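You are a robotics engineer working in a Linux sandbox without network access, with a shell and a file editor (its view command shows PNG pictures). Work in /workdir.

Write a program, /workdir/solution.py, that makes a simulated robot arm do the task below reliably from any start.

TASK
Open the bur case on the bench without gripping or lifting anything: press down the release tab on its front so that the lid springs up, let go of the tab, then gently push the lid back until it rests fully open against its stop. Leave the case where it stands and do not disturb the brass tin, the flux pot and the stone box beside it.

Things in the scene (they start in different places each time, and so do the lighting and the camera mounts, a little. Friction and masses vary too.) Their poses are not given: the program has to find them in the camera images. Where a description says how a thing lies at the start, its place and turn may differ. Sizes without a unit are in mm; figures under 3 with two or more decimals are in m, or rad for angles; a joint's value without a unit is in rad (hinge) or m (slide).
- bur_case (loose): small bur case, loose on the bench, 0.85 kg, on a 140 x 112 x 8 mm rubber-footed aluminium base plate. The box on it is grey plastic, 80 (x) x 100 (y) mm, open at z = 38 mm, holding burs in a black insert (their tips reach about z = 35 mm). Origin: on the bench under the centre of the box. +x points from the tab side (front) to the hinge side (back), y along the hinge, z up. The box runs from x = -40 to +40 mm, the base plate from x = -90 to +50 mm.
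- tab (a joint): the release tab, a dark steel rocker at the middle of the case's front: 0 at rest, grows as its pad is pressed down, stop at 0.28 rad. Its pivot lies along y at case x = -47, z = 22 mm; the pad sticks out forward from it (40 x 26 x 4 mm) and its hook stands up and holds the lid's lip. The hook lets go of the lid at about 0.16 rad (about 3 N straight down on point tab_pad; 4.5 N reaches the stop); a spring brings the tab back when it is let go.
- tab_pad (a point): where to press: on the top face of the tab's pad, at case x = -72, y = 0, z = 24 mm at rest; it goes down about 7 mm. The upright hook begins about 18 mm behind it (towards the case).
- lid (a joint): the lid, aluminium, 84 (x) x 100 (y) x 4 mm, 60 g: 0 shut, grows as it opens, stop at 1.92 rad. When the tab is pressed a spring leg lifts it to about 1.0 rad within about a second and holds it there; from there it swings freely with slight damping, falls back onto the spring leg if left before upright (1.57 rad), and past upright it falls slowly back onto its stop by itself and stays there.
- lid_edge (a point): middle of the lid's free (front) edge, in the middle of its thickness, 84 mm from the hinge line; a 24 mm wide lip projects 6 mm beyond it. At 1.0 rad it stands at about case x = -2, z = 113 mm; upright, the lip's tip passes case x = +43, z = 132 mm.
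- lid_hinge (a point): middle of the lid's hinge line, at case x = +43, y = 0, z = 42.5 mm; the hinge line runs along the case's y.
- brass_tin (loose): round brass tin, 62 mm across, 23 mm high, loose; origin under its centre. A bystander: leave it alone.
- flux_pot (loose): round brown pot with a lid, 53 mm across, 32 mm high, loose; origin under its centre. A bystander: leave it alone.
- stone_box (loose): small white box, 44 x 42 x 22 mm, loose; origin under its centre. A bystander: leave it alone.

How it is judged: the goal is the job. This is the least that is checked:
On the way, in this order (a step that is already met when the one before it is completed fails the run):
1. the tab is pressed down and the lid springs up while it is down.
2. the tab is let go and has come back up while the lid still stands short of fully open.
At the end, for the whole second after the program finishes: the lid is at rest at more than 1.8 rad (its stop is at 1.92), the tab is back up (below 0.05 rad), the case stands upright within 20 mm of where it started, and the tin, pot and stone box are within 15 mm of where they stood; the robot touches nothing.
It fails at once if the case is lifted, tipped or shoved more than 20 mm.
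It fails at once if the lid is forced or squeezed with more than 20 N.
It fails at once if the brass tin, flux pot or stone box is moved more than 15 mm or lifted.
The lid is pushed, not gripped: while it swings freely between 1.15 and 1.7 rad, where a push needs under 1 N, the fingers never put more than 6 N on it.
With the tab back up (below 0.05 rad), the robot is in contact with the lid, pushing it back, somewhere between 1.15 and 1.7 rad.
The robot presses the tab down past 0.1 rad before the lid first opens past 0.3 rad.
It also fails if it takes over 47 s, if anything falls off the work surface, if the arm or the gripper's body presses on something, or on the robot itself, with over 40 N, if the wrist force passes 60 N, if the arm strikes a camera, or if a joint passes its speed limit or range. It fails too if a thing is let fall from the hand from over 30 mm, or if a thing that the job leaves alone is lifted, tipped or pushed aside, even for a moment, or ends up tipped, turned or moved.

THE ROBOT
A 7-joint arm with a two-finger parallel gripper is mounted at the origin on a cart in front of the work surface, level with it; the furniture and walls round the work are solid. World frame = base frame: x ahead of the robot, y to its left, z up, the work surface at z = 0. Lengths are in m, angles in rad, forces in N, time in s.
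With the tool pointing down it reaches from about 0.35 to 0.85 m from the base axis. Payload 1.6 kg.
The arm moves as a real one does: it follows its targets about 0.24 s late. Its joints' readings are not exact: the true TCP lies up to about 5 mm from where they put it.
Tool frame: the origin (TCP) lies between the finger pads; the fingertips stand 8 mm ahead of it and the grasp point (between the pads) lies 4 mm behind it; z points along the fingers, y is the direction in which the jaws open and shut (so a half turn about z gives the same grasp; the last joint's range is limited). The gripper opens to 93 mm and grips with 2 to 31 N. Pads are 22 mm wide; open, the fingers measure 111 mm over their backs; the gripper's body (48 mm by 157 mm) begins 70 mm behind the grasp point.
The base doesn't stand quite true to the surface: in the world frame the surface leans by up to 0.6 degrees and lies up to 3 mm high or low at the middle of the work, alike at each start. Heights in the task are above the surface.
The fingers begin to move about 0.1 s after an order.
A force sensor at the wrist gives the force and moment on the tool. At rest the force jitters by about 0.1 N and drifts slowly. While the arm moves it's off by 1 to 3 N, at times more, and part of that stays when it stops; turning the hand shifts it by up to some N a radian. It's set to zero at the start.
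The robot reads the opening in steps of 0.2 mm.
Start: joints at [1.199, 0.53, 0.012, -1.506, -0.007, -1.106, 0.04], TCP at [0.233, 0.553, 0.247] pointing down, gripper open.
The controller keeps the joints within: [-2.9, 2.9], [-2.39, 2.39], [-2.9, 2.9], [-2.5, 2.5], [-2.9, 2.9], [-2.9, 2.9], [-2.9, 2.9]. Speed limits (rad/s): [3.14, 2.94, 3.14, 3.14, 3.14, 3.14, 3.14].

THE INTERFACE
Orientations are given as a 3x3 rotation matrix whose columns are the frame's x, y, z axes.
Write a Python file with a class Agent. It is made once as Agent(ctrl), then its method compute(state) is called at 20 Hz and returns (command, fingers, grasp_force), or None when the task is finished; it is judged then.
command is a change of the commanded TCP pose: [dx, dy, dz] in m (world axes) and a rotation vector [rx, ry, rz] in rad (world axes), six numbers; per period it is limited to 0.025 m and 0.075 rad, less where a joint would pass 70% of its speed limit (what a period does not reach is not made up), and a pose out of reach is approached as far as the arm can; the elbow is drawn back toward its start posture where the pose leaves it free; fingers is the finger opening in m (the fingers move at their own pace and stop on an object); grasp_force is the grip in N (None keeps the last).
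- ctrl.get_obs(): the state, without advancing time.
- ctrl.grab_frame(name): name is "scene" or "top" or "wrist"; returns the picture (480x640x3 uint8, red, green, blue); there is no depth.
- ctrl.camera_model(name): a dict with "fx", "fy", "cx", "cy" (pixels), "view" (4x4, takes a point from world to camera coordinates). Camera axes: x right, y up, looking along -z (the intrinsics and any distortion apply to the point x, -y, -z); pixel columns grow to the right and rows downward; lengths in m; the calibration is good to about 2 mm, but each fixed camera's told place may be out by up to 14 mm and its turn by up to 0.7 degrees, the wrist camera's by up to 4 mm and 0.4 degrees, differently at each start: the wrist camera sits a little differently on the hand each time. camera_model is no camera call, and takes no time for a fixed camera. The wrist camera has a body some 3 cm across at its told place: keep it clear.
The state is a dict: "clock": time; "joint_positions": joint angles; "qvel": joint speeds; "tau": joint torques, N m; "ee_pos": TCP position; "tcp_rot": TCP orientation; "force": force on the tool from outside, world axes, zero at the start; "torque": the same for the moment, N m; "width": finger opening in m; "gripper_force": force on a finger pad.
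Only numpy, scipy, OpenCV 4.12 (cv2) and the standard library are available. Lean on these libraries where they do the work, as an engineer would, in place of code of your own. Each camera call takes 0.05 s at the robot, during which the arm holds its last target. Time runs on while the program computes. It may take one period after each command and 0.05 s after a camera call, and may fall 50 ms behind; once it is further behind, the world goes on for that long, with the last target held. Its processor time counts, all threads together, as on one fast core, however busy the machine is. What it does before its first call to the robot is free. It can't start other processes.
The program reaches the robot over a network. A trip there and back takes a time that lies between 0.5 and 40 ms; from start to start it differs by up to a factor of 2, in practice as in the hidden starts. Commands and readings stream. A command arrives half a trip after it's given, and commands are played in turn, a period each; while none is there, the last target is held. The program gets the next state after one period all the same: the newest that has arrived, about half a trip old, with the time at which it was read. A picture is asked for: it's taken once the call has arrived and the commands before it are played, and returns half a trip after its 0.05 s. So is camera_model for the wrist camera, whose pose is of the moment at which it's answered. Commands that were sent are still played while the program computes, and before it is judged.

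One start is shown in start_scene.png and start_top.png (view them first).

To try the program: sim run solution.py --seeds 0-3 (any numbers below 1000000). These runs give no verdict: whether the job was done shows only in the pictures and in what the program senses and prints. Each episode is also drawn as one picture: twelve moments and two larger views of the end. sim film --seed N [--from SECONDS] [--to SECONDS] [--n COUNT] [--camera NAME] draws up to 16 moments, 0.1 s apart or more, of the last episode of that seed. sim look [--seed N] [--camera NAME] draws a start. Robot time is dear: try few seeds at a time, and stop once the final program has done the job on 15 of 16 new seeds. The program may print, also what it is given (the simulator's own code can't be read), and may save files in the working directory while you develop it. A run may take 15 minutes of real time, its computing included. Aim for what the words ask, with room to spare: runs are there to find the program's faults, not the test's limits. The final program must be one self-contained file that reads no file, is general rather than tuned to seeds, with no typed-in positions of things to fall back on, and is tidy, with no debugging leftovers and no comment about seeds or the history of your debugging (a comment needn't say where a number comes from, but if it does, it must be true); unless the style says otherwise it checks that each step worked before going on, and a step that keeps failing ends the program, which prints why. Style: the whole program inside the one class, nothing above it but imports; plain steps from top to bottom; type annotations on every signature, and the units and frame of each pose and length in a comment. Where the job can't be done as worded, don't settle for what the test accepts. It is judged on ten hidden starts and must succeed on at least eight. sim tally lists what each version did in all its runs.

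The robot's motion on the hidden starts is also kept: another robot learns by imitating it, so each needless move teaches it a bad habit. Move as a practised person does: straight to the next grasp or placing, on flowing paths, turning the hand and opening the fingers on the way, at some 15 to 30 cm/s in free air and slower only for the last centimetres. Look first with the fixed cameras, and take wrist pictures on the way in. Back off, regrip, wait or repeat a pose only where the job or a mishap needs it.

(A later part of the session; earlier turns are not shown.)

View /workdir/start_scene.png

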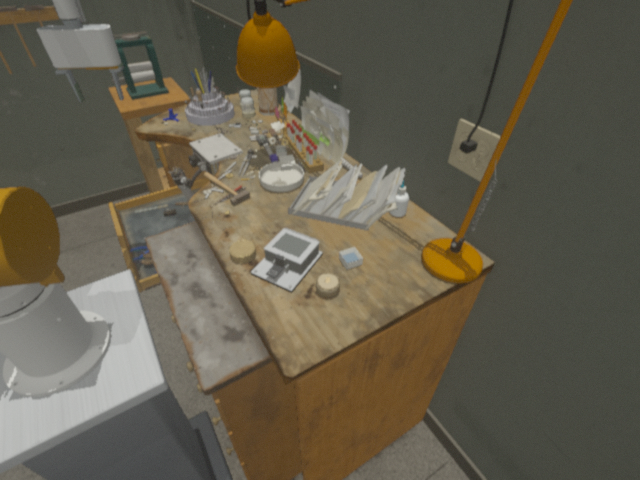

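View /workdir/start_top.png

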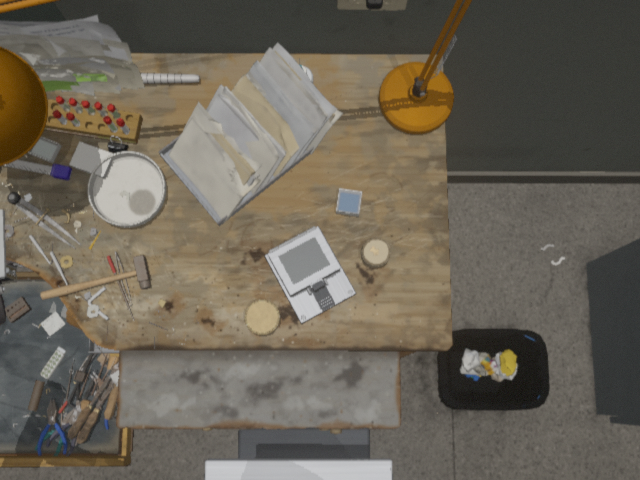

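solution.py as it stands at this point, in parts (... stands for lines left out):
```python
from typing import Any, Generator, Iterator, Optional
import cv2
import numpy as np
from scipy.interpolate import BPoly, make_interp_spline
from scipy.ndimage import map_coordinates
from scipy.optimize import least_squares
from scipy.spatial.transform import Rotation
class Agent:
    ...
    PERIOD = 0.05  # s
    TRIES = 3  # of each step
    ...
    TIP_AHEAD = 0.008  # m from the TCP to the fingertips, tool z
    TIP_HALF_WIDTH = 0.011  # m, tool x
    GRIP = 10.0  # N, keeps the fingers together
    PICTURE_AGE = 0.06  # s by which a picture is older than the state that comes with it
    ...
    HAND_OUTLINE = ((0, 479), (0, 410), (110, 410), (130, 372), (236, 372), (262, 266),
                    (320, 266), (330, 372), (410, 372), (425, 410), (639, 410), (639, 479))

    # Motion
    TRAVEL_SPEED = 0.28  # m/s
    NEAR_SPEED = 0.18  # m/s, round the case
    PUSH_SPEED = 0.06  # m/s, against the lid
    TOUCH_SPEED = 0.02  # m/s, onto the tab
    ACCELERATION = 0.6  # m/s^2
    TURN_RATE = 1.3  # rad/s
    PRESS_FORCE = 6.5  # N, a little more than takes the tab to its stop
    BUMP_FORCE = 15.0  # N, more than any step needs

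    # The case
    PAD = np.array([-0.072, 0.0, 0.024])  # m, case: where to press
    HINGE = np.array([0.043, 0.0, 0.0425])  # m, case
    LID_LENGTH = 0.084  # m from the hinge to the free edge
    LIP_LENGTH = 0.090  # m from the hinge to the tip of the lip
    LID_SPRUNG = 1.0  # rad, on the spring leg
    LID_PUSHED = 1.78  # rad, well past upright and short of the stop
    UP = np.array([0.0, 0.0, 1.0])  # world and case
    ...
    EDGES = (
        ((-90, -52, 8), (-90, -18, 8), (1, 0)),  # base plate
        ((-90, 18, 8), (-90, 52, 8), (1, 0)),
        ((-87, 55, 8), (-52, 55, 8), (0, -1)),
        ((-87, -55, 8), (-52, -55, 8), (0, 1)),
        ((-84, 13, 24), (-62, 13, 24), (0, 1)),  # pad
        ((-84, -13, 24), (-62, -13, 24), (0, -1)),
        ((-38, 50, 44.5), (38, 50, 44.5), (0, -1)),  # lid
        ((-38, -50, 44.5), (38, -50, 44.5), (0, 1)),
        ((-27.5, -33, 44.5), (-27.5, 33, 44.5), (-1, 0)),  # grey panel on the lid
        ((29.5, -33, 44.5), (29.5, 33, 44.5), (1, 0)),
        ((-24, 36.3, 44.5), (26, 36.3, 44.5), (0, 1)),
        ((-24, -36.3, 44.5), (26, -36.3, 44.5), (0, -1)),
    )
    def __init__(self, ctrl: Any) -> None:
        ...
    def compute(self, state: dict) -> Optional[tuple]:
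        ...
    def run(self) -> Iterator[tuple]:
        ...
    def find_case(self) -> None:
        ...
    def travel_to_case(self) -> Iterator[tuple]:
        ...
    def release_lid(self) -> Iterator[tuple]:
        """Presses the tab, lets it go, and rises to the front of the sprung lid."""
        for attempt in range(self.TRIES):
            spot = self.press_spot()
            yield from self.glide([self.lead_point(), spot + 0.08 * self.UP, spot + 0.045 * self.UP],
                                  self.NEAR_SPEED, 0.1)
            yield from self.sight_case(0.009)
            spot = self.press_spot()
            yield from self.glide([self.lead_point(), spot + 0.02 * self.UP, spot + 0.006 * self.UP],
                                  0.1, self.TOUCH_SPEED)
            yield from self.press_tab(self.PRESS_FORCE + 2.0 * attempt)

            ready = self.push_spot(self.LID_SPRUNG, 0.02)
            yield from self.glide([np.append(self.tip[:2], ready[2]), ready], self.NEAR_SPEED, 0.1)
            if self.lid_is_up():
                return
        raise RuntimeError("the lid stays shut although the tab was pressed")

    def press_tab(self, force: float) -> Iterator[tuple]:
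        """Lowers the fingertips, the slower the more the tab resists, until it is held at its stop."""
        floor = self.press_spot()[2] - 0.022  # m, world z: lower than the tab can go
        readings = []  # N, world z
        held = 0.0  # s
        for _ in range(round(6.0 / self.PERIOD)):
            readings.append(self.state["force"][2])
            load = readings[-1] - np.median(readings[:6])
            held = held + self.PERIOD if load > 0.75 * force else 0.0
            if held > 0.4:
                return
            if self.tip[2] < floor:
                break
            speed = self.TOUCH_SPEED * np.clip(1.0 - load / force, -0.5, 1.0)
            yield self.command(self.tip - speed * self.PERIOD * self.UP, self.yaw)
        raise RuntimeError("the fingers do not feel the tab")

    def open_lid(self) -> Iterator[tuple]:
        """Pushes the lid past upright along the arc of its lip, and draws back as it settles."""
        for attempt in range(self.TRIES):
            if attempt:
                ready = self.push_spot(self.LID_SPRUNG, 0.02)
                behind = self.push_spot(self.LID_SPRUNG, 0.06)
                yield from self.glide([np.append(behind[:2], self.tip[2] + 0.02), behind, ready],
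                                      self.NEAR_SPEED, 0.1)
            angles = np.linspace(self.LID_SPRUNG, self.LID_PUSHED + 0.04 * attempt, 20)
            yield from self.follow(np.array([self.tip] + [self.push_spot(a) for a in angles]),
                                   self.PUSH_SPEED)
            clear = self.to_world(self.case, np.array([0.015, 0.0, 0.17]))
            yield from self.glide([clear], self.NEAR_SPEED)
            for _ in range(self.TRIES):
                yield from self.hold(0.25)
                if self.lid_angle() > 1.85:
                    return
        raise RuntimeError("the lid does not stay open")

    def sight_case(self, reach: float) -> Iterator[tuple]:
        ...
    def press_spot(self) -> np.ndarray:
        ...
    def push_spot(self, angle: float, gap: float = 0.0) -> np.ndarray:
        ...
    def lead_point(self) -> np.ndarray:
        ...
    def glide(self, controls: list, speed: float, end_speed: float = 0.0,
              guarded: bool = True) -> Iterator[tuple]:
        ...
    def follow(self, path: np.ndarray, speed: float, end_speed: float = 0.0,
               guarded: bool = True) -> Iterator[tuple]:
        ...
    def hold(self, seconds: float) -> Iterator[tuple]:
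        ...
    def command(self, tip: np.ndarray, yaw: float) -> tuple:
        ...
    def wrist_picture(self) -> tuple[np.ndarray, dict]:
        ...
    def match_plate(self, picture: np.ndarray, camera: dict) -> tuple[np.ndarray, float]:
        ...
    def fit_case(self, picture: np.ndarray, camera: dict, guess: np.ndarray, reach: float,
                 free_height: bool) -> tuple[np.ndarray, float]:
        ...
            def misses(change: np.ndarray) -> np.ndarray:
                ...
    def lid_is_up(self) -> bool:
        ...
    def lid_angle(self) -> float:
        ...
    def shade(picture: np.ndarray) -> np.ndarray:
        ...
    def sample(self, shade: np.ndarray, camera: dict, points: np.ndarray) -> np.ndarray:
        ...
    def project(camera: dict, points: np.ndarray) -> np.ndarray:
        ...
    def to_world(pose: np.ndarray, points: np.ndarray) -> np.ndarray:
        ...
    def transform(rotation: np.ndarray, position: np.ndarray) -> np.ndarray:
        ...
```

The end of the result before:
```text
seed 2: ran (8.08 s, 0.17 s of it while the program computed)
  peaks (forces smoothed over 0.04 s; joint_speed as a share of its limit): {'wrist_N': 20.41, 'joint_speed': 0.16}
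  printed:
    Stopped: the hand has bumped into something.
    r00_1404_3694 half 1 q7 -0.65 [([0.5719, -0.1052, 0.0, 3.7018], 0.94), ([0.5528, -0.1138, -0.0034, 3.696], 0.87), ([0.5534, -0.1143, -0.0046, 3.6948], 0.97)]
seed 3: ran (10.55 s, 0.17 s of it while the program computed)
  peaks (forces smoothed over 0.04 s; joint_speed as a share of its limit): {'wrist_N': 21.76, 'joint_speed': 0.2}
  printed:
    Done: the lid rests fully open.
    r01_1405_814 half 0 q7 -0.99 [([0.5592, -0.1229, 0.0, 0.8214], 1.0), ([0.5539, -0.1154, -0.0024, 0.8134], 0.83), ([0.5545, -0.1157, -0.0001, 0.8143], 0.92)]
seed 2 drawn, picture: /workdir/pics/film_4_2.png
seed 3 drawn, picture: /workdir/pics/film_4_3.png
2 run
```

```bash
cd /workdir; cat > show.py <<'E'
import pickle,sys,glob,numpy as np
np.set_printoptions(precision=1,suppress=True,linewidth=170)
def load(k): return pickle.load(open(glob.glob(f'd/r{int(k):02d}_*')[0],'rb'))
def loc(D,p):
    c=D['case'];co,s=np.cos(c[3]),np.sin(c[3]);return (p-c[:3])@np.array([[co,-s,0],[s,co,0],[0,0,1]])*1e3
if __name__=='__main__':
  for k in sys.argv[3:]:
    D=load(k);print(k)
    for st,tip,yaw,n in D['log']:
        if float(sys.argv[1])<st['clock']<float(sys.argv[2]):
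            print(f"{st['clock']:.2f}",loc(D,tip),loc(D,st['ee_pos']-[0,0,.008]),loc(D,D['case'][:3]+st['force']/1e3),(st['torque']*100),n)
E
python3 show.py 4.6 9 0 1
```

View /workdir/pics/film_4_3.png

```text
0
4.62 [-81.    0.   24.1] [-80.9  -0.   31. ] [0.2 0.4 0.2] [0.2 0.6 0.3] release_lid/press_tab
4.67 [-81.    0.   23.1] [-81.1   0.1  29.8] [0.1 0.3 0.4] [-1.4 -0.8  0.3] release_lid/press_tab
4.72 [-81.    0.   22.1] [-81.2   0.2  28.8] [-0.1  0.5  0.3] [-0.6  0.6 -0.1] release_lid/press_tab
4.78 [-81.    0.   21.1] [-81.3   0.2  27.7] [-0.5  0.6 -0.2] [0.8 1.9 1.2] release_lid/press_tab
4.83 [-81.    0.   20.4] [-81.3   0.2  26.7] [-0.4 -0.2  1.7] [3.6 1.8 0.9] release_lid/press_tab
4.88 [-81.    0.   19.7] [-81.4   0.2  25.7] [0.  0.1 2.7] [ 7.6 10.2 -0.9] release_lid/press_tab
4.92 [-81.    0.   19.2] [-81.4   0.3  24.7] [ 0.6 -0.4  3.1] [ 6.5 14.1 -2.6] release_lid/press_tab
4.97 [-81.    0.   18.7] [-81.4   0.3  23.7] [ 0.7 -0.5  3.4] [ 6.9 15.2 -1. ] release_lid/press_tab
5.03 [-81.    0.   18.3] [-81.3   0.3  22.7] [ 0.4 -0.5  4. ] [ 5.8 17.3 -0.5] release_lid/press_tab
5.08 [-81.    0.   17.9] [-81.2   0.3  21.9] [ 0.6 -0.7  4.7] [ 2.4 20.9 -1.5] release_lid/press_tab
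5.12 [-81.    0.   17.7] [-81.1   0.3  21.1] [ 1.  -0.4  5.3] [ 3.1 26.4 -0.2] release_lid/press_tab
5.17 [-81.    0.   18.2] [-81.1   0.3  20.6] [ 1.3 -2.  12.8] [18.2 50.4 -1.9] release_lid/press_tab
5.22 [-81.    0.   18.7] [-81.1   0.3  20.5] [ 2.2 -3.  15.1] [23.6 74.4 -3.9] release_lid/press_tab
5.28 [-81.    0.   19.2] [-81.1   0.4  20.4] [ 2.7 -3.5 17.1] [27.2 91.5 -3.2] release_lid/press_tab
5.33 [-81.    0.   19.7] [-81.1   0.4  20.3] [ 2.8 -3.9 19.3] [30.5 99.1 -2.8] release_lid/press_tab
5.38 [-81.    0.   20.2] [-81.1   0.4  20.3] [ 3.1 -4.5 20.4] [ 32.2 109.2  -3.2] release_lid/press_tab
5.42 [-81.    0.   20.7] [-81.1   0.4  20.3] [ 3.1 -4.3 19.3] [ 31.8 103.4  -4.2] release_lid/press_tab
5.47 [-81.    0.   21.2] [-81.1   0.4  20.4] [ 2.7 -3.5 17. ] [26.  92.2 -3.9] release_lid/press_tab
5.53 [-81.    0.   23.2] [-81.1   0.3  20.5] [ 2.6 -3.1 14.6] [21.8 77.5 -2.4] glide/follow
5.58 [-81.   -0.   26.7] [-81.1   0.3  20.6] [ 2.  -2.5 12.4] [17.4 64.1 -2.1] glide/follow
5.62 [-81.   -0.   31.7] [-81.1   0.3  20.7] [ 1.6 -1.7  9.7] [12.6 47.6 -2.5] glide/follow
5.67 [-81.    0.   38.2] [-81.1   0.3  20.9] [ 1.2 -1.   5.7] [ 6.2 31.7 -2.2] glide/follow
5.72 [-81.    0.   46.2] [-81.2   0.2  21.5] [-0.1  0.   4.8] [ 5.9  4.  -0.7] glide/follow
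5.78 [-81.    0.   55.2] [-81.2   0.2  23. ] [-1.4  1.2  3.6] [  3.7 -32.3   0.5] glide/follow
5.83 [-81.    0.   64.1] [-81.1  -0.   25.6] [-1.7  1.5  1.5] [ -5.3 -36.8   1.7] glide/follow
5.88 [-81.    0.   73.1] [-80.1  -0.8  29.6] [ 0.5  0.9 -0.3] [ 1.1  2.6 -0.7] glide/follow
5.92 [-81.    0.   82.1] [-79.4  -1.3  34.9] [ 1.3  0.4 -0.3] [1.1 1.  0.5] glide/follow
5.97 [-81.    0.   91.1] [-79.4  -1.1  41.8] [ 0.3 -0.5 -0.8] [-1.3  0.1  0.5] glide/follow
6.03 [-81.    0.  100.1] [-79.9  -0.7  50. ] [ 0.  -0.2  0.3] [0.4 1.  0.1] glide/follow
6.08 [-81.   0. 109.] [-80.6  -0.3  58.8] [ 0.9 -0.4  0.8] [-1.3 -0.4  0.6] glide/follow
6.12 [-81.   0. 118.] [-81.1   0.1  67.9] [0.1 0.3 0.2] [ 0.3 -1.  -1. ] glide/follow
6.17 [-81.   0. 127.] [-81.4   0.3  76.9] [-0.4 -0.3  0.3] [-0.5 -1.   0.6] glide/follow
6.22 [-81.   0. 136.] [-81.5   0.3  85.8] [ 0.2  0.1 -0.1] [-0.5 -0.9  0.7] glide/follow
6.28 [-81.    0.  144.5] [-81.5   0.3  94.6] [ 0.9  1.3 -0.3] [-0.9  1.1  0.4] glide/follow
6.33 [-81.    0.  152.2] [-81.5   0.3 103.5] [-0.  -0.2 -0.2] [1.2 1.5 0.3] glide/follow
6.38 [-81.    0.  159.1] [-81.4   0.3 112.3] [-0.1 -0.6 -0.4] [ 0.2  1.7 -0.5] glide/follow
6.42 [-81.    0.  165.3] [-81.5   0.3 121.2] [ 0.1  0.5 -0.3] [-0.2  1.  -1. ] glide/follow
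6.47 [-81.    0.  170.6] [-81.5   0.3 130. ] [-0.6 -0.1  0.5] [ 0.5  0.3 -0.7] glide/follow
6.53 [-81.    0.  175.1] [-81.6   0.4 138.4] [-0.2  1.2 -0.5] [1.  1.4 1.1] glide/follow
6.58 [-81.    0.  178.8] [-81.6   0.4 146.3] [-0.3  0.6 -0.9] [ 2.1  0.4 -0.7] glide/follow
6.62 [-81.    0.  181.7] [-81.6   0.4 153.6] [0.9 0.6 0.1] [-0.1 -0.  -0.3] glide/follow
6.67 [-81.    0.  183.6] [-81.6   0.4 160.1] [ 0.5  0.2 -0.5] [ 1.3  0.1 -0.7] glide/follow
6.72 [-81.    0.  184.6] [-81.6   0.4 165.6] [-0.9 -0.3 -0.3] [1.1 1.  0.6] glide/follow
6.78 [-81.    0.  184.6] [-81.5   0.3 170.3] [-0.5 -0.  -0.1] [ 0.2 -0.2  0. ] 
1
4.62 [-81.  -0.  26.] [-80.9   0.3  35.2] [-0.1  0.6 -0.3] [0.1 0.9 1.5] release_lid/press_tab
4.67 [-81.  -0.  25.] [-81.    0.3  32.9] [-0.1  0.2 -0.4] [ 0.5  1.  -0.7] release_lid/press_tab
4.72 [-81.  -0.  24.] [-81.    0.1  31.2] [ 0.1  0.2 -0.6] [0.1 0.7 1. ] release_lid/press_tab
4.78 [-81.  -0.  23.] [-80.9  -0.   29.9] [-0.3  0.2 -0.6] [ 0.1  0.5 -0.1] release_lid/press_tab
4.83 [-81.  -0.  22.] [-80.9  -0.2  28.7] [ 0.1  0.4 -0.3] [ 0.6 -0.3  0.5] release_lid/press_tab
4.88 [-81.  -0.  21.] [-80.8  -0.3  27.7] [ 0.4  0.3 -0.4] [-1.4  0.3  1.2] release_lid/press_tab
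4.92 [-81.  -0.  20.] [-80.8  -0.3  26.6] [ 0.  -0.1 -0.7] [ 0.1 -0.2 -0.5] release_lid/press_tab
4.97 [-81.  -0.  19.] [-80.8  -0.3  25.5] [-0.3  0.3 -0.4] [-1.1  1.6 -0.5] release_lid/press_tab
5.03 [-81.  -0.  18.] [-80.8  -0.3  24.3] [ 0.  -0.3 -0.6] [-1.2  0.9  1.5] release_lid/press_tab
5.08 [-81.   -0.   17.2] [-80.8  -0.2  23.2] [-0.1 -0.9  0.8] [-2.4  1.9 -0.9] release_lid/press_tab
5.12 [-81.   -0.   16.4] [-80.9  -0.2  22.2] [-0.  -0.2  1.5] [2.2 4.  1.5] release_lid/press_tab
5.17 [-81.   -0.   15.8] [-80.9  -0.2  21.2] [-0.4  0.1  1.7] [ 4.2  7.2 -0.8] release_lid/press_tab
5.22 [-81.   -0.   15.1] [-80.9  -0.3  20.2] [-0.4  0.1  2.1] [7.4 3.5 1.3] release_lid/press_tab
5.28 [-81.   -0.   14.5] [-80.9  -0.3  19.2] [0.1 0.4 2.3] [8.7 3.7 1.2] release_lid/press_tab
5.33 [-81.  -0.  14.] [-80.8  -0.3  18.3] [0.2 0.2 3.1] [12.9  0.7  0.4] release_lid/press_tab
5.38 [-81.   -0.   13.6] [-80.7  -0.3  17.5] [0.3 0.3 3.2] [13.7  0.8  0.7] release_lid/press_tab
5.42 [-81.   -0.   13.2] [-80.7  -0.3  16.7] [0.6 0.6 3.8] [19.5 -2.5 -0.6] release_lid/press_tab
5.47 [-81.   -0.   12.9] [-80.6  -0.3  16.1] [0.8 0.6 3.8] [24.8 -6.2  1.9] release_lid/press_tab
5.53 [-81.   -0.   13.4] [-80.5  -0.3  15.6] [ 1.1  1.5 11.1] [46.8  1.8  1.9] release_lid/press_tab
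5.58 [-81.   -0.   13.9] [-80.5  -0.4  15.4] [ 0.9  2.9 15.2] [64.4 20.4  2. ] release_lid/press_tab
5.62 [-81.   -0.   14.4] [-80.5  -0.4  15.3] [ 0.8  3.6 17.1] [75.9 30.3  4.1] release_lid/press_tab
5.67 [-81.   -0.   14.9] [-80.4  -0.4  15.2] [ 0.9  3.8 19.5] [82.3 35.3  3.6] release_lid/press_tab
5.72 [-81.   -0.   15.4] [-80.4  -0.4  15.1] [ 0.8  4.1 21.3] [86.6 38.3  5.1] release_lid/press_tab
5.78 [-81.   -0.   15.9] [-80.4  -0.4  15.1] [ 1.   4.4 21.1] [88.1 42.6  4. ] release_lid/press_tab
5.83 [-81.   -0.   16.4] [-80.4  -0.4  15.2] [ 1.   4.2 19.2] [82.9 36.2  3.6] release_lid/press_tab
5.88 [-81.   -0.   16.9] [-80.4  -0.4  15.3] [ 1.   3.5 16. ] [70.5 30.8  3. ] release_lid/press_tab
5.92 [-81.    0.   18.8] [-80.5  -0.4  15.5] [ 0.7  2.9 12.9] [57.1 22.6  2.9] release_lid/glide/follow
5.97 [-81.    0.   22.3] [-80.5  -0.3  15.6] [ 1.   1.9 10. ] [48.8 13.   0.5] release_lid/glide/follow
6.03 [-80.8   0.   27.2] [-80.5  -0.3  15.8] [0.7 1.6 7.1] [38.4  8.7  2. ] release_lid/glide/follow
6.08 [-80.5  -0.   33.6] [-80.5  -0.3  16.1] [0.8 0.3 3.8] [20.8 -7.   0.9] release_lid/glide/follow
6.12 [-79.9   0.   41.4] [-80.7  -0.2  16.8] [ 0.6 -0.7  3. ] [  8.1 -18.2  -0.5] release_lid/glide/follow
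6.17 [-78.8  -0.   50.2] [-80.9  -0.   18.5] [ 0.3 -2.1  2.5] [-11.2 -36.9  -1.2] release_lid/glide/follow
6.22 [-77.3   0.   59. ] [-81.1   0.4  21.3] [-0.4 -1.   0.7] [-14.7 -22.3  -2.3] release_lid/glide/follow
6.28 [-75.1  -0.   67.6] [-81.3   1.4  25.3] [-0.   0.5 -1.2] [-0.3  1.8 -0.3] release_lid/glide/follow
6.33 [-72.   -0.   75.9] [-81.3   1.9  30.7] [-0.5  0.7 -1. ] [-0.3  1.8 -0.3] release_lid/glide/follow
6.38 [-67.9   0.   83.7] [-80.7   1.6  37.6] [-0.   0.5 -1.6] [-1.3 -0.3  1.4] release_lid/glide/follow
6.42 [-62.6   0.   90.5] [-79.5   0.9  45.5] [-0.2 -0.5 -1.1] [-0.5  2.2 -1.4] release_lid/glide/follow
6.47 [-56.6  -0.   95.4] [-77.8   0.3  53.8] [-0.8 -0.4 -0.3] [-0.8  0.7 -0.6] release_lid/glide/follow
6.53 [-50.2   0.   98.4] [-75.6  -0.1  62.1] [-1.1  0.6 -0.8] [-1.5  1.5  0.3] release_lid/glide/follow
6.58 [-44.1  -0.   99.9] [-72.7  -0.3  70.2] [-0.3  0.2  0.2] [-0.8  1.7 -0.4] release_lid/glide/follow
6.62 [-38.6   0.  100.2] [-69.   -0.5  77.7] [0.5 0.5 0.4] [-0.   2.4 -0.2] release_lid/glide/follow
6.67 [-34.7   0.  100.2] [-64.5  -0.7  84.4] [0.2 0.5 0. ] [-1.6  3.1  1.4] open_lid/follow
6.79 [-31.7   0.  100.2] [-52.4  -1.2  94.8] [ 0.4 -0.2 -0.6] [2.  0.  0.9] open_lid/follow
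6.84 [-28.7   0.  100.2] [-47.9  -1.2  96.8] [ 0.   0.1 -0.9] [ 1.2 -0.6  0.4] open_lid/follow
6.89 [-25.7  -0.  100.2] [-44.2  -0.8  97.9] [-0.  -0.3 -1. ] [ 1.6 -0.4 -0.4] open_lid/follow
6.94 [-22.7  -0.  100.2] [-40.9  -0.3  98.5] [-0.2  0.1 -0.4] [-0.4  1.  -0.3] open_lid/follow
6.99 [-19.7   0.  100.2] [-37.7  -0.1  98.9] [ 0.2 -0.6 -0.7] [-0.2  1.  -0.5] open_lid/follow
7.04 [-17.   -0.  101.2] [-34.6   0.1  99.1] [-0.7 -0.7 -0.5] [-0.9  0.1  0.1] open_lid/follow
7.09 [-14.4  -0.  102.7] [-31.5   0.1  99.3] [ 0.2 -0.5 -0.2] [ 0.1  0.3 -1.3] open_lid/follow
7.14 [-11.8   0.  104.2] [-28.5   0.1  99.5] [ 0.2 -0.4 -1.2] [ 0.2 -0.3 -0.3] open_lid/follow
7.19 [ -9.2   0.  105.5] [-25.4   0.1  99.7] [-0.3 -0.2 -0.6] [-1.7 -0.8 -1.6] open_lid/follow
7.24 [ -6.4   0.  106.8] [-22.5   0.1 100.2] [ 0.2 -0.5 -0.9] [-0.5  0.7  0.2] open_lid/follow
7.29 [ -3.7   0.  107.9] [-19.7   0.1 100.9] [-0.7 -0.  -0.7] [-0.1  1.1 -0.8] open_lid/follow
7.34 [ -0.9  -0.  109. ] [-16.9   0.1 102. ] [-0.9 -0.2 -0. ] [-4.2  4.9  0.3] open_lid/follow
7.39 [  1.9  -0.  110. ] [-14.3   0.  103.1] [-1.1  0.1 -0.2] [-7.   8.7 -1.6] open_lid/follow
7.44 [  4.8   0.  110.9] [-11.6  -0.  104.3] [-1.   0.1 -0.1] [-7.   8.8  1.3] open_lid/follow
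7.49 [  7.7  -0.  111.7] [ -8.8  -0.1 105.4] [-0.6 -0.5  0.1] [-6.   6.5  0.3] open_lid/follow
7.54 [ 10.6   0.  112.4] [ -6.   -0.1 106.5] [-0.4 -0.5 -0.1] [-5.7  2.9 -0.4] open_lid/follow
7.59 [ 13.5   0.  113. ] [ -3.1  -0.1 107.7] [-0.7 -0.2 -0. ] [-5.8  4.6  1.2] open_lid/follow
7.64 [ 16.4  -0.  113.5] [ -0.1  -0.1 108.9] [-0.7 -0.  -0. ] [-3.3  5.8  1.2] open_lid/follow
7.69 [ 19.4   0.  113.9] [  2.8  -0.1 110.1] [-0.8  0.  -0.5] [-3.2  3.5 -1.1] open_lid/follow
7.74 [ 22.4  -0.  114.2] [  5.8  -0.2 111.2] [-0.7 -0.2 -0.5] [-0.9  4.3  1.6] open_lid/follow
7.79 [ 25.4   0.  114.4] [  8.7  -0.2 112.2] [-1.  -0.  -0.3] [-2.   3.   0.5] open_lid/follow
7.84 [ 28.3   0.  114.5] [ 11.6  -0.2 112.9] [-1.1 -0.2 -0.2] [-2.4  4.1 -0.5] open_lid/follow
7.89 [ 31.3  -0.  114.5] [ 14.5  -0.2 113.4] [-0.8 -0.1  0.5] [-3.4  4.2  0.1] open_lid/follow
7.94 [ 34.3  -0.  114.3] [ 17.4  -0.2 113.7] [-0.4  0.2  0.2] [-1.8  2.3 -2.1] open_lid/follow
7.99 [ 37.3  -0.  114. ] [ 20.3  -0.2 113.9] [-0.7  0.4 -0.1] [-2.1  0.8 -0.3] open_lid/follow
8.04 [ 40.2  -0.  113.6] [ 23.3  -0.2 114.1] [-0.4 -0.  -0. ] [-1.1  3.  -0.1] open_lid/follow
8.09 [ 42.7  -0.  113.1] [ 26.2  -0.2 114.2] [-0.2 -0.2 -0. ] [0.5 0.3 0. ] open_lid/follow
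8.14 [ 44.4  -0.  112.7] [ 29.2  -0.1 114.2] [-0.6 -0.  -0.2] [-1.5  1.4 -0. ] open_lid/follow
8.19 [ 44.9   0.  112.5] [ 32.2  -0.1 114.1] [-0.9 -0.4 -0.4] [-1.2  1.6 -0.6] open_lid/follow
8.24 [ 43.9  -0.  114.3] [ 35.1  -0.1 113.9] [-0.4  0.1 -0.3] [-0.5  1.2 -0.7] open_lid/glide/follow
8.29 [ 42.3  -0.  117.4] [ 37.8  -0.1 113.5] [-0.2  0.2  0.2] [-1.6  0.1 -1.1] open_lid/glide/follow
8.34 [ 40.    0.  121.9] [ 40.1  -0.  113.2] [-0.4 -0.4 -0.1] [ 0.4 -0.1 -0.5] open_lid/glide/follow
8.39 [ 37.   -0.  127.6] [ 41.6   0.1 112.9] [-0.5 -0.3 -0.2] [ 1.4 -1.3 -0.3] open_lid/glide/follow
8.44 [ 33.3   0.  134.7] [ 42.3   0.4 113.3] [ 0.2 -0.2 -0.4] [ 0.6 -1.  -0.1] open_lid/glide/follow
8.49 [ 29.8   0.  141.5] [ 42.2   0.7 114.3] [-0.1 -0.2 -1. ] [1.6 0.3 0.7] open_lid/glide/follow
8.54 [ 26.6   0.  147.6] [ 41.4   1.1 116.5] [ 0.1 -0.3 -1.1] [ 0.1 -0.2 -0.1] open_lid/glide/follow
8.59 [ 23.8   0.  153. ] [ 39.9   1.1 120.3] [ 0.4 -0.2 -0.6] [ 1.5 -1.2 -0.7] open_lid/glide/follow
8.64 [ 21.4   0.  157.7] [ 37.7   0.7 125.5] [ 0.2  0.4 -0.7] [ 0.7  0.4 -1. ] open_lid/glide/follow
8.69 [ 19.3   0.  161.7] [ 35.2   0.3 131.6] [ 0.3  0.1 -0.2] [ 0.3  0.9 -0.2] open_lid/glide/follow
8.74 [ 17.6   0.  165. ] [ 32.5  -0.2 138.1] [ 0.   0.3 -0.7] [1.7 0.5 0.1] open_lid/glide/follow
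8.79 [ 16.3   0.  167.5] [ 29.7  -0.6 144.3] [-0.2  0.1 -0.1] [-0.2  0.4  0.5] open_lid/glide/follow
8.84 [ 15.4   0.  169.2] [ 27.   -0.8 149.9] [-0.3  0.6 -0.4] [-2.   0.9  0.3] open_lid/glide/follow
8.89 [ 15.   0. 170.] [ 24.5  -0.8 154.7] [-0.1 -0.4 -0.4] [-0.2  1.3 -0.3] open_lid/glide/follow
8.94 [ 15.   0. 170.] [ 22.2  -0.8 158.8] [ 0.1 -0.6 -0.3] [-2.2  0.1 -0.8] open_lid/hold
8.99 [ 15.   0. 170.] [ 20.1  -0.8 162. ] [ 0.  -0.8 -0.1] [ 0.9  1.6 -1.2] open_lid/hold
```

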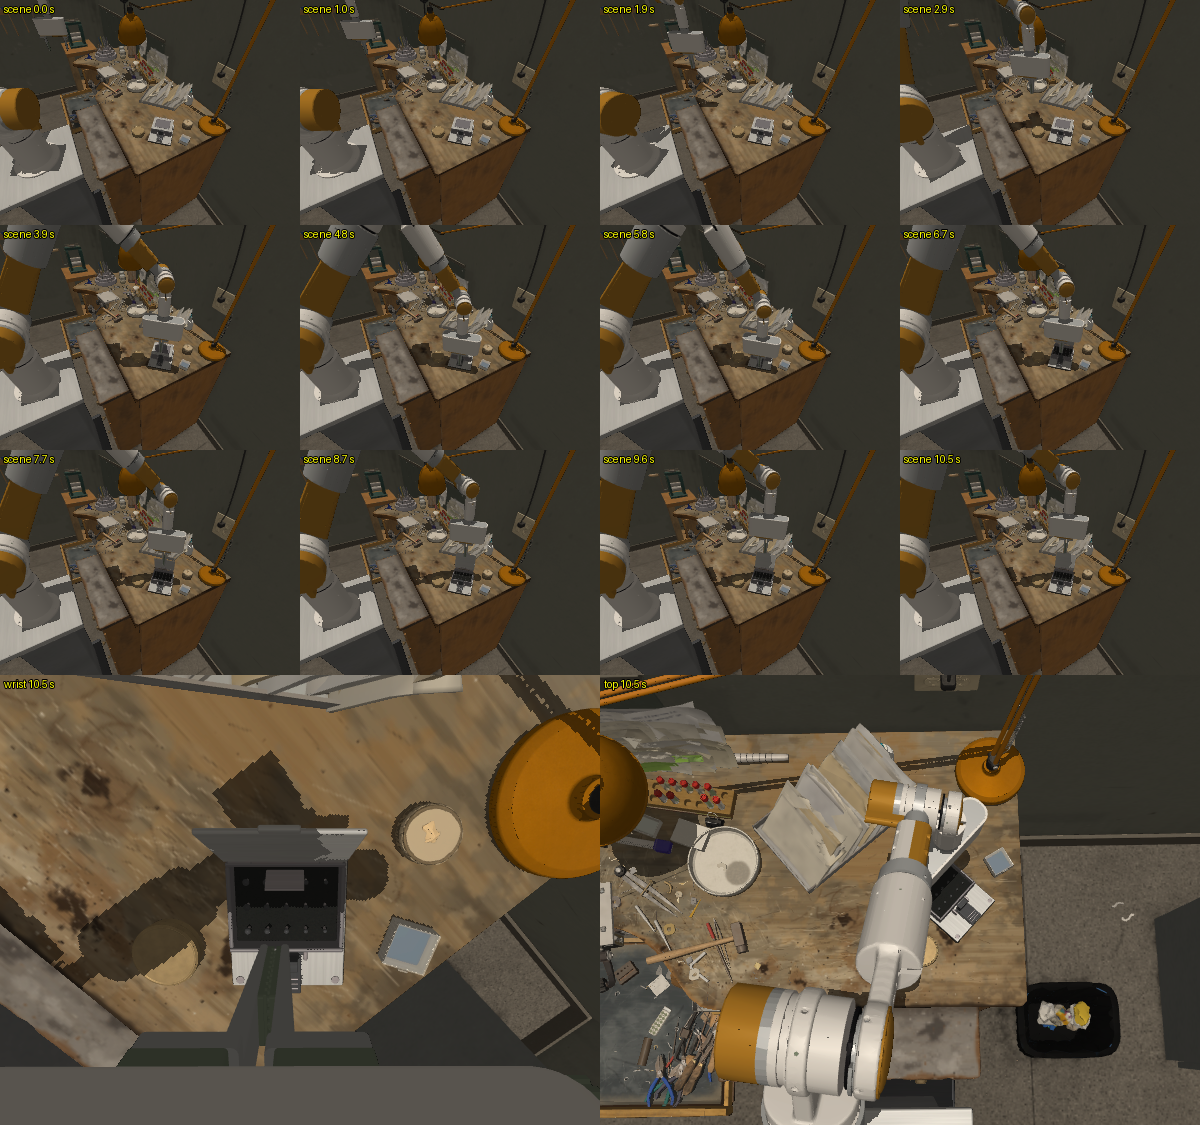

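```bash
cd /workdir; python3 - <<'E'
s=open('solution.py').read()
a=s.index('    def press_tab'); b=s.index('    def open_lid')
s=s[:a]+'''    def press_tab(self, force: float) -> Iterator[tuple]:
        """Lowers the fingertips until the tab resists with force (N), and holds it down a moment."""
        floor = self.press_spot()[2] - 0.022  # m, world z: lower than the tab can go
        readings = []  # N, world z
        while self.tip[2] > floor:
            readings.append(self.state["force"][2])
            load = readings[-1] - np.median(readings[:6])  # N above the sensor's offset in free air
            if load > force:
                # The target runs ahead of the arm: take it back, lest the arm lean on the stop.
                yield self.command(np.append(self.tip[:2], self.state["ee_pos"][2] - self.TIP_AHEAD), self.yaw)
                yield from self.hold(0.2)
                return
            speed = np.interp(load, [0.6, 1.4], [self.TOUCH_SPEED, self.PRESS_SPEED])
            yield self.command(self.tip - speed * self.PERIOD * self.UP, self.yaw)
        raise RuntimeError("the fingers do not feel the tab")

'''+s[b:]
s=s.replace('''    TOUCH_SPEED = 0.02  # m/s, onto the tab
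''','''    TOUCH_SPEED = 0.015  # m/s, onto the tab
    PRESS_SPEED = 0.005  # m/s, against the tab's spring
''').replace('BUMP_FORCE = 15.0','BUMP_FORCE = 25.0').replace("spot + 0.006 * self.UP","spot + 0.007 * self.UP")
open('solution.py','w').write(s)
E
cat solution.py dbg_tail.py > dbg.py; cat >> dbg.py <<'E'
    def open_lid(s):
        yield from super().open_lid()
        for i in range(4):
            yield from s.hold(.2); s.wrist_picture()
E
sim run dbg.py --seeds 1-2;  python3 show.py 4.5 6.6 2 3
cat > pv.py <<'E'
from show import *
import cv2
rows=[]
for k in sys.argv[1:]:
    D=load(k); im=[cv2.putText(p[0][...,::-1].copy(),f'{k} {p[3]:.2f}',(10,30),0,1,(0,0,255),2) for p in D['pics']]
    im=im[2:5]; im+=[im[0]*0]*(3-len(im)); rows.append(np.hstack(im))
cv2.imwrite('m.png',np.vstack(rows))
E
python3 pv.py 1 2 3
```

View /workdir/m.png

```text
seed 1: ran (11.57 s, 0.19 s of it while the program computed)
  peaks (forces smoothed over 0.04 s; joint_speed as a share of its limit): {'wrist_N': 15.35, 'joint_speed': 0.2}
  printed:
    Done: the lid rests fully open.
    r03_1482_2860 half 1 q7 0.06 [([0.4473, -0.0721, 0.0, 2.8742], 0.99), ([0.4518, -0.0873, -0.003, 2.864], 0.91), ([0.4532, -0.0888, -0.002, 2.8608], 0.94)]
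seed 2: ran (11.52 s, 0.17 s of it while the program computed)
  peaks (forces smoothed over 0.04 s; joint_speed as a share of its limit): {'wrist_N': 11.99, 'joint_speed': 0.16}
  printed:
    Done: the lid rests fully open.
    r02_1483_3694 half 1 q7 -0.76 [([0.5719, -0.1052, 0.0, 3.7018], 0.94), ([0.5528, -0.1138, -0.0034, 3.696], 0.87), ([0.5534, -0.1143, -0.0046, 3.6948], 0.97)]
seed 1 drawn, picture: /workdir/pics/film_6_1.png
seed 2 drawn, picture: /workdir/pics/film_6_2.png
2 run
2
4.53 [-81.   0.  28.] [-80.8  -0.3  35.1] [ 0.6 -0.3  0.3] [-0.5  0.5  1. ] release_lid/press_tab
4.58 [-81.    0.   27.2] [-80.8  -0.2  33.4] [-0.2 -0.2  0.3] [ 0.2 -0.4 -0.9] release_lid/press_tab
4.62 [-81.    0.   26.5] [-81.   -0.   32.1] [0.2 0.3 0.2] [0.1 0.6 0.3] release_lid/press_tab
4.67 [-81.    0.   25.7] [-81.1   0.1  31.2] [0.1 0.3 0.4] [-1.5 -0.8  0.3] release_lid/press_tab
4.72 [-81.   0.  25.] [-81.2   0.2  30.3] [-0.1  0.5  0.3] [-0.6  0.6 -0.2] release_lid/press_tab
4.78 [-81.    0.   24.2] [-81.3   0.2  29.5] [-0.5  0.6 -0.1] [0.8 1.9 1.2] release_lid/press_tab
4.83 [-81.    0.   23.5] [-81.3   0.2  28.7] [-0.3  0.  -0.2] [-0.3 -0.9  1.1] release_lid/press_tab
4.88 [-81.    0.   22.7] [-81.3   0.2  27.8] [-0.2  0.6  0.1] [ 2.   0.6 -0.5] release_lid/press_tab
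4.92 [-81.    0.   22.3] [-81.2   0.2  26.9] [0.4 0.1 1.2] [ 0.8  1.1 -2. ] release_lid/press_tab
4.97 [-81.   0.  22.] [-81.3   0.2  26.1] [ 0.4 -0.2  1.9] [ 6.2  6.6 -0.8] release_lid/press_tab
5.03 [-81.    0.   21.8] [-81.3   0.2  25.4] [ 0.1 -0.3  2.4] [ 6.8  9.8 -0.3] release_lid/press_tab
5.08 [-81.    0.   21.5] [-81.3   0.2  24.7] [ 0.1 -0.5  2.9] [ 5.  10.  -1.3] release_lid/press_tab
5.12 [-81.    0.   21.3] [-81.3   0.2  24. ] [ 0.2 -0.1  3.3] [ 6.9 10.7  0.1] release_lid/press_tab
5.17 [-81.   0.  21.] [-81.3   0.2  23.5] [ 0.2 -0.4  3.6] [ 7.9 10.7 -0.5] release_lid/press_tab
5.22 [-81.    0.   20.8] [-81.3   0.2  23. ] [ 0.4 -0.5  3.9] [ 7.6 11.6 -1.9] release_lid/press_tab
5.28 [-81.    0.   20.5] [-81.3   0.2  22.6] [ 0.4 -0.4  4.5] [ 7.  13.7 -0.6] release_lid/press_tab
5.33 [-81.    0.   20.3] [-81.2   0.2  22.3] [ 0.3 -0.5  4.6] [ 6.1 13.2  0.2] release_lid/press_tab
5.38 [-81.   0.  20.] [-81.2   0.2  22. ] [ 0.4 -0.9  4.8] [ 5.2 16.  -0.1] release_lid/press_tab
5.42 [-81.    0.   19.8] [-81.2   0.2  21.7] [ 0.6 -0.9  5.2] [ 6.  16.4 -1.2] release_lid/press_tab
5.47 [-81.    0.   19.5] [-81.1   0.2  21.4] [ 0.6 -0.6  5.3] [ 4.5 19.2 -1.4] release_lid/press_tab
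5.53 [-81.    0.   19.3] [-81.1   0.2  21.1] [ 1.1 -0.9  5.5] [ 4.6 20.2 -0.4] release_lid/press_tab
5.58 [-81.    0.   20.9] [-81.1   0.2  20.9] [ 1.  -1.2  7.7] [ 8.3 28.4 -1. ] release_lid/press_tab
5.62 [-81.    0.   20.9] [-81.1   0.2  20.8] [ 1.3 -1.6  9.3] [11.9 38.8 -2.3] release_lid/press_tab/hold
5.67 [-81.    0.   20.9] [-81.1   0.3  20.7] [ 1.5 -1.9 10.8] [14.4 46.7 -2.9] release_lid/press_tab/hold
5.72 [-81.    0.   20.9] [-81.1   0.3  20.6] [ 1.5 -2.1 12.2] [16.6 53.2 -2.5] release_lid/press_tab/hold
5.78 [-81.    0.   20.9] [-81.1   0.3  20.6] [ 1.8 -2.2 12. ] [16.8 54.9 -2.3] release_lid/press_tab/hold
5.83 [-81.    0.   22.3] [-81.1   0.3  20.7] [ 1.4 -1.8 10.9] [13.9 47.7 -1. ] release_lid/glide/follow
5.88 [-81.   -0.   25.3] [-81.1   0.2  20.7] [ 1.2 -1.5  9.6] [11.4 38.6 -2.1] release_lid/glide/follow
5.92 [-80.9   0.   29.7] [-81.1   0.2  20.8] [ 1.3 -1.3  9. ] [10.1 31.2 -0.6] release_lid/glide/follow
5.97 [-80.6  -0.   35.5] [-81.1   0.2  20.9] [ 0.9 -1.1  7. ] [ 5.5 25.2 -0.4] release_lid/glide/follow
6.03 [-80.    0.   42.8] [-81.1   0.2  21.2] [ 0.1 -0.5  5.2] [ 6.   7.8 -0.6] release_lid/glide/follow
6.08 [-79.    0.   51.6] [-81.1   0.1  22.3] [-0.9  0.2  4.2] [  5.3 -21.1   0.9] release_lid/glide/follow
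6.12 [-77.4   0.   60.3] [-81.2   0.   24.5] [-2.6  1.6  2.3] [  1.9 -53.9   0.3] release_lid/glide/follow
6.17 [-75.2   0.   68.8] [-80.4  -0.5  27.9] [-0.2 -0.2 -0.4] [-0.3 -0.5  0.6] release_lid/glide/follow
6.22 [-72.1   0.   77. ] [-79.4  -1.   32.8] [ 0.2 -0.  -0.6] [ 0.1 -0.2  0.7] release_lid/glide/follow
6.28 [-67.8   0.   84.7] [-78.8  -0.8  39.2] [ 0.7  1.2 -0.7] [-0.6  0.6  0.4] release_lid/glide/follow
6.33 [-62.4  -0.   91.2] [-78.1  -0.5  46.8] [-0.1 -0.2 -0.5] [1.6 1.1 0.4] release_lid/glide/follow
6.38 [-56.3   0.   95.8] [-77.3  -0.1  55.1] [-0.3 -0.5 -0.4] [ 0.8  0.  -0.5] release_lid/glide/follow
6.42 [-50.   -0.   98.6] [-75.7   0.1  63.6] [-0.2  0.5 -0.3] [ 0.5 -1.1 -1. ] release_lid/glide/follow
6.47 [-44.    0.   99.9] [-73.3   0.2  71.7] [-0.9 -0.   0.6] [ 1.3 -1.7 -0.7] release_lid/glide/follow
6.53 [-38.6  -0.  100.2] [-69.9   0.1  79.1] [-0.5  1.1 -0.3] [ 2.4 -0.5  1.2] release_lid/glide/follow
6.58 [-34.8   0.  100.2] [-65.4   0.1  85.4] [-0.6  0.5 -0.6] [ 3.4 -1.  -0.7] open_lid/open_lid/follow
3
4.54 [-81.    0.   25.7] [-80.9  -0.   31.3] [ 0.2 -0.  -0. ] [ 0.1  0.8 -0.8] release_lid/press_tab
4.59 [-81.   0.  25.] [-81.1  -0.   30.4] [0.3 0.1 0. ] [ 0.8  0.2 -0.2] release_lid/press_tab
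4.64 [-81.    0.   24.2] [-81.3  -0.1  29.6] [0.1 0.  0.3] [-0.8 -0.3  0.6] release_lid/press_tab
4.69 [-81.    0.   23.5] [-81.3  -0.1  28.7] [ 0.2  0.2 -0.1] [0.4 1.2 1. ] release_lid/press_tab
4.74 [-81.    0.   22.7] [-81.3  -0.1  27.8] [ 0.1 -0.2  0. ] [ 0.1 -0.4  0.6] release_lid/press_tab
4.79 [-81.   0.  22.] [-81.3  -0.1  26.9] [ 0.5 -0.1  0.3] [-0.3 -0.4 -0. ] release_lid/press_tab
4.84 [-81.    0.   21.2] [-81.2  -0.1  26. ] [ 0.2 -0.3  0.2] [-0.5  0.8  0.4] release_lid/press_tab
4.89 [-81.    0.   20.5] [-81.2  -0.1  25.2] [ 0.2 -0.1  0.2] [ 1.2  0.7 -1.1] release_lid/press_tab
4.94 [-81.    0.   20.2] [-81.2  -0.   24.4] [ 0.3 -0.3  2.2] [ 4.8  0.5 -1.6] release_lid/press_tab
4.99 [-81.   0.  20.] [-81.3  -0.   23.7] [0.7 0.1 2.7] [5.9 7.2 0.7] release_lid/press_tab
5.04 [-81.    0.   19.7] [-81.3  -0.   23. ] [ 0.9 -0.3  3.1] [ 6.9  7.2 -0.5] release_lid/press_tab
5.09 [-81.    0.   19.5] [-81.3  -0.   22.3] [ 0.8 -0.3  3.4] [ 8.   6.9 -0.8] release_lid/press_tab
5.14 [-81.    0.   19.2] [-81.3  -0.   21.7] [ 0.5 -0.4  3.8] [ 6.6  8.6 -0.2] release_lid/press_tab
5.19 [-81.   0.  19.] [-81.3  -0.   21.1] [ 0.7 -0.4  4.2] [7.4 8.3 0.2] release_lid/press_tab
5.24 [-81.    0.   18.7] [-81.2  -0.   20.7] [ 1.  -0.8  4. ] [10.3 10.5  2.7] release_lid/press_tab
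5.29 [-81.    0.   18.5] [-81.2  -0.   20.4] [ 1.1 -0.5  4.3] [10.5 10.4 -0.2] release_lid/press_tab
5.34 [-81.    0.   18.2] [-81.2  -0.   20.1] [ 1.  -0.6  4.5] [ 9.7 12.   0.8] release_lid/press_tab
5.39 [-81.   0.  18.] [-81.1  -0.   19.8] [ 1.2 -0.6  4.6] [10.9 14.2  0.2] release_lid/press_tab
5.44 [-81.    0.   17.7] [-81.1  -0.   19.5] [ 1.  -0.5  5. ] [11.8 15.5  0.9] release_lid/press_tab
5.49 [-81.    0.   17.5] [-81.1  -0.   19.2] [ 1.1 -0.5  5. ] [13.2 19.1  0.7] release_lid/press_tab
5.54 [-81.    0.   17.2] [-81.   -0.   18.9] [ 1.1 -0.7  5.5] [11.9 18.9 -2.2] release_lid/press_tab
5.59 [-81.   0.  17.] [-81.   -0.   18.6] [ 1.5 -0.7  6.4] [14.  23.3 -1.2] release_lid/press_tab
5.64 [-81.    0.   18.5] [-81.   -0.   18.5] [ 2.1 -0.9  9.4] [24.5 35.8 -1.5] release_lid/press_tab
5.69 [-81.    0.   18.5] [-81.    0.   18.3] [ 2.9 -1.  12.3] [32.  47.3 -0.9] release_lid/press_tab/hold
5.74 [-81.    0.   18.5] [-81.    0.   18.2] [ 3.4 -1.4 15.2] [41.3 56.8 -0.3] release_lid/press_tab/hold
5.79 [-81.    0.   18.5] [-81.    0.   18.2] [ 3.5 -1.3 15.7] [42.5 62.2  0.3] release_lid/press_tab/hold
5.84 [-81.    0.   18.5] [-81.    0.   18.2] [ 3.  -1.1 13.9] [37.8 55.  -1.3] release_lid/press_tab/hold
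5.89 [-81.    0.   19.9] [-81.   -0.   18.3] [ 3. -1. 12.] [33.2 47.4  0.5] release_lid/glide/follow
5.94 [-81.    0.   22.9] [-81.    0.   18.4] [ 2.7 -1.  11.3] [31.2 41.1 -0.8] release_lid/glide/follow
5.99 [-80.9   0.   27.4] [-81.   -0.   18.4] [ 2.7 -0.8 10.5] [26.2 38.8 -1.7] release_lid/glide/follow
6.04 [-80.6   0.   33.3] [-81.   -0.   18.5] [ 1.9 -0.6  8.2] [21.7 28.1 -1.7] release_lid/glide/follow
6.09 [-80.1   0.   40.7] [-81.   -0.   18.9] [ 1.  -0.8  4.8] [15.  12.1 -0.6] release_lid/glide/follow
6.14 [-79.1   0.   49.6] [-81.1  -0.   20. ] [-0.5 -0.9  3.6] [  5.1 -18.1  -0.8] release_lid/glide/follow
6.19 [-77.6  -0.   58.4] [-81.1  -0.   22.2] [-2.3 -1.2  1.9] [ -3.4 -54.2   1.5] release_lid/glide/follow
6.24 [-75.4   0.   67. ] [-80.2   0.   25.8] [ 0.6 -0.5  0.1] [-1.3 -0.4  0.5] release_lid/glide/follow
6.29 [-72.4   0.   75.4] [-79.1  -0.   30.7] [ 0.2 -0.2 -0.7] [1.2 1.  0.5] release_lid/glide/follow
6.34 [-68.4   0.   83.3] [-78.7  -0.   37.2] [ 1.1  0.2 -1.2] [-0.7  0.8 -1. ] release_lid/glide/follow
6.39 [-63.1   0.   90.3] [-78.3   0.1  44.9] [ 0.9 -0.6 -0.3] [ 0.4 -1.3  0.3] release_lid/glide/follow
6.44 [-56.9   0.   95.3] [-77.6   0.2  53.3] [-0.3 -0.5 -0.1] [ 0.2 -1.4  0.4] release_lid/glide/follow
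6.49 [-50.4  -0.   98.4] [-76.1   0.2  61.9] [-0.4  0.4 -0.6] [-1.8 -0.9  0.5] release_lid/glide/follow
6.54 [-44.2  -0.   99.9] [-73.7   0.2  70.1] [ 0.4 -0.7  0.1] [-2.4 -1.6 -0.9] release_lid/glide/follow
6.59 [-38.6   0.  100.2] [-70.3   0.1  77.8] [0.3 0.1 0.1] [ 0.1 -1.7 -0.2] release_lid/glide/follow
```

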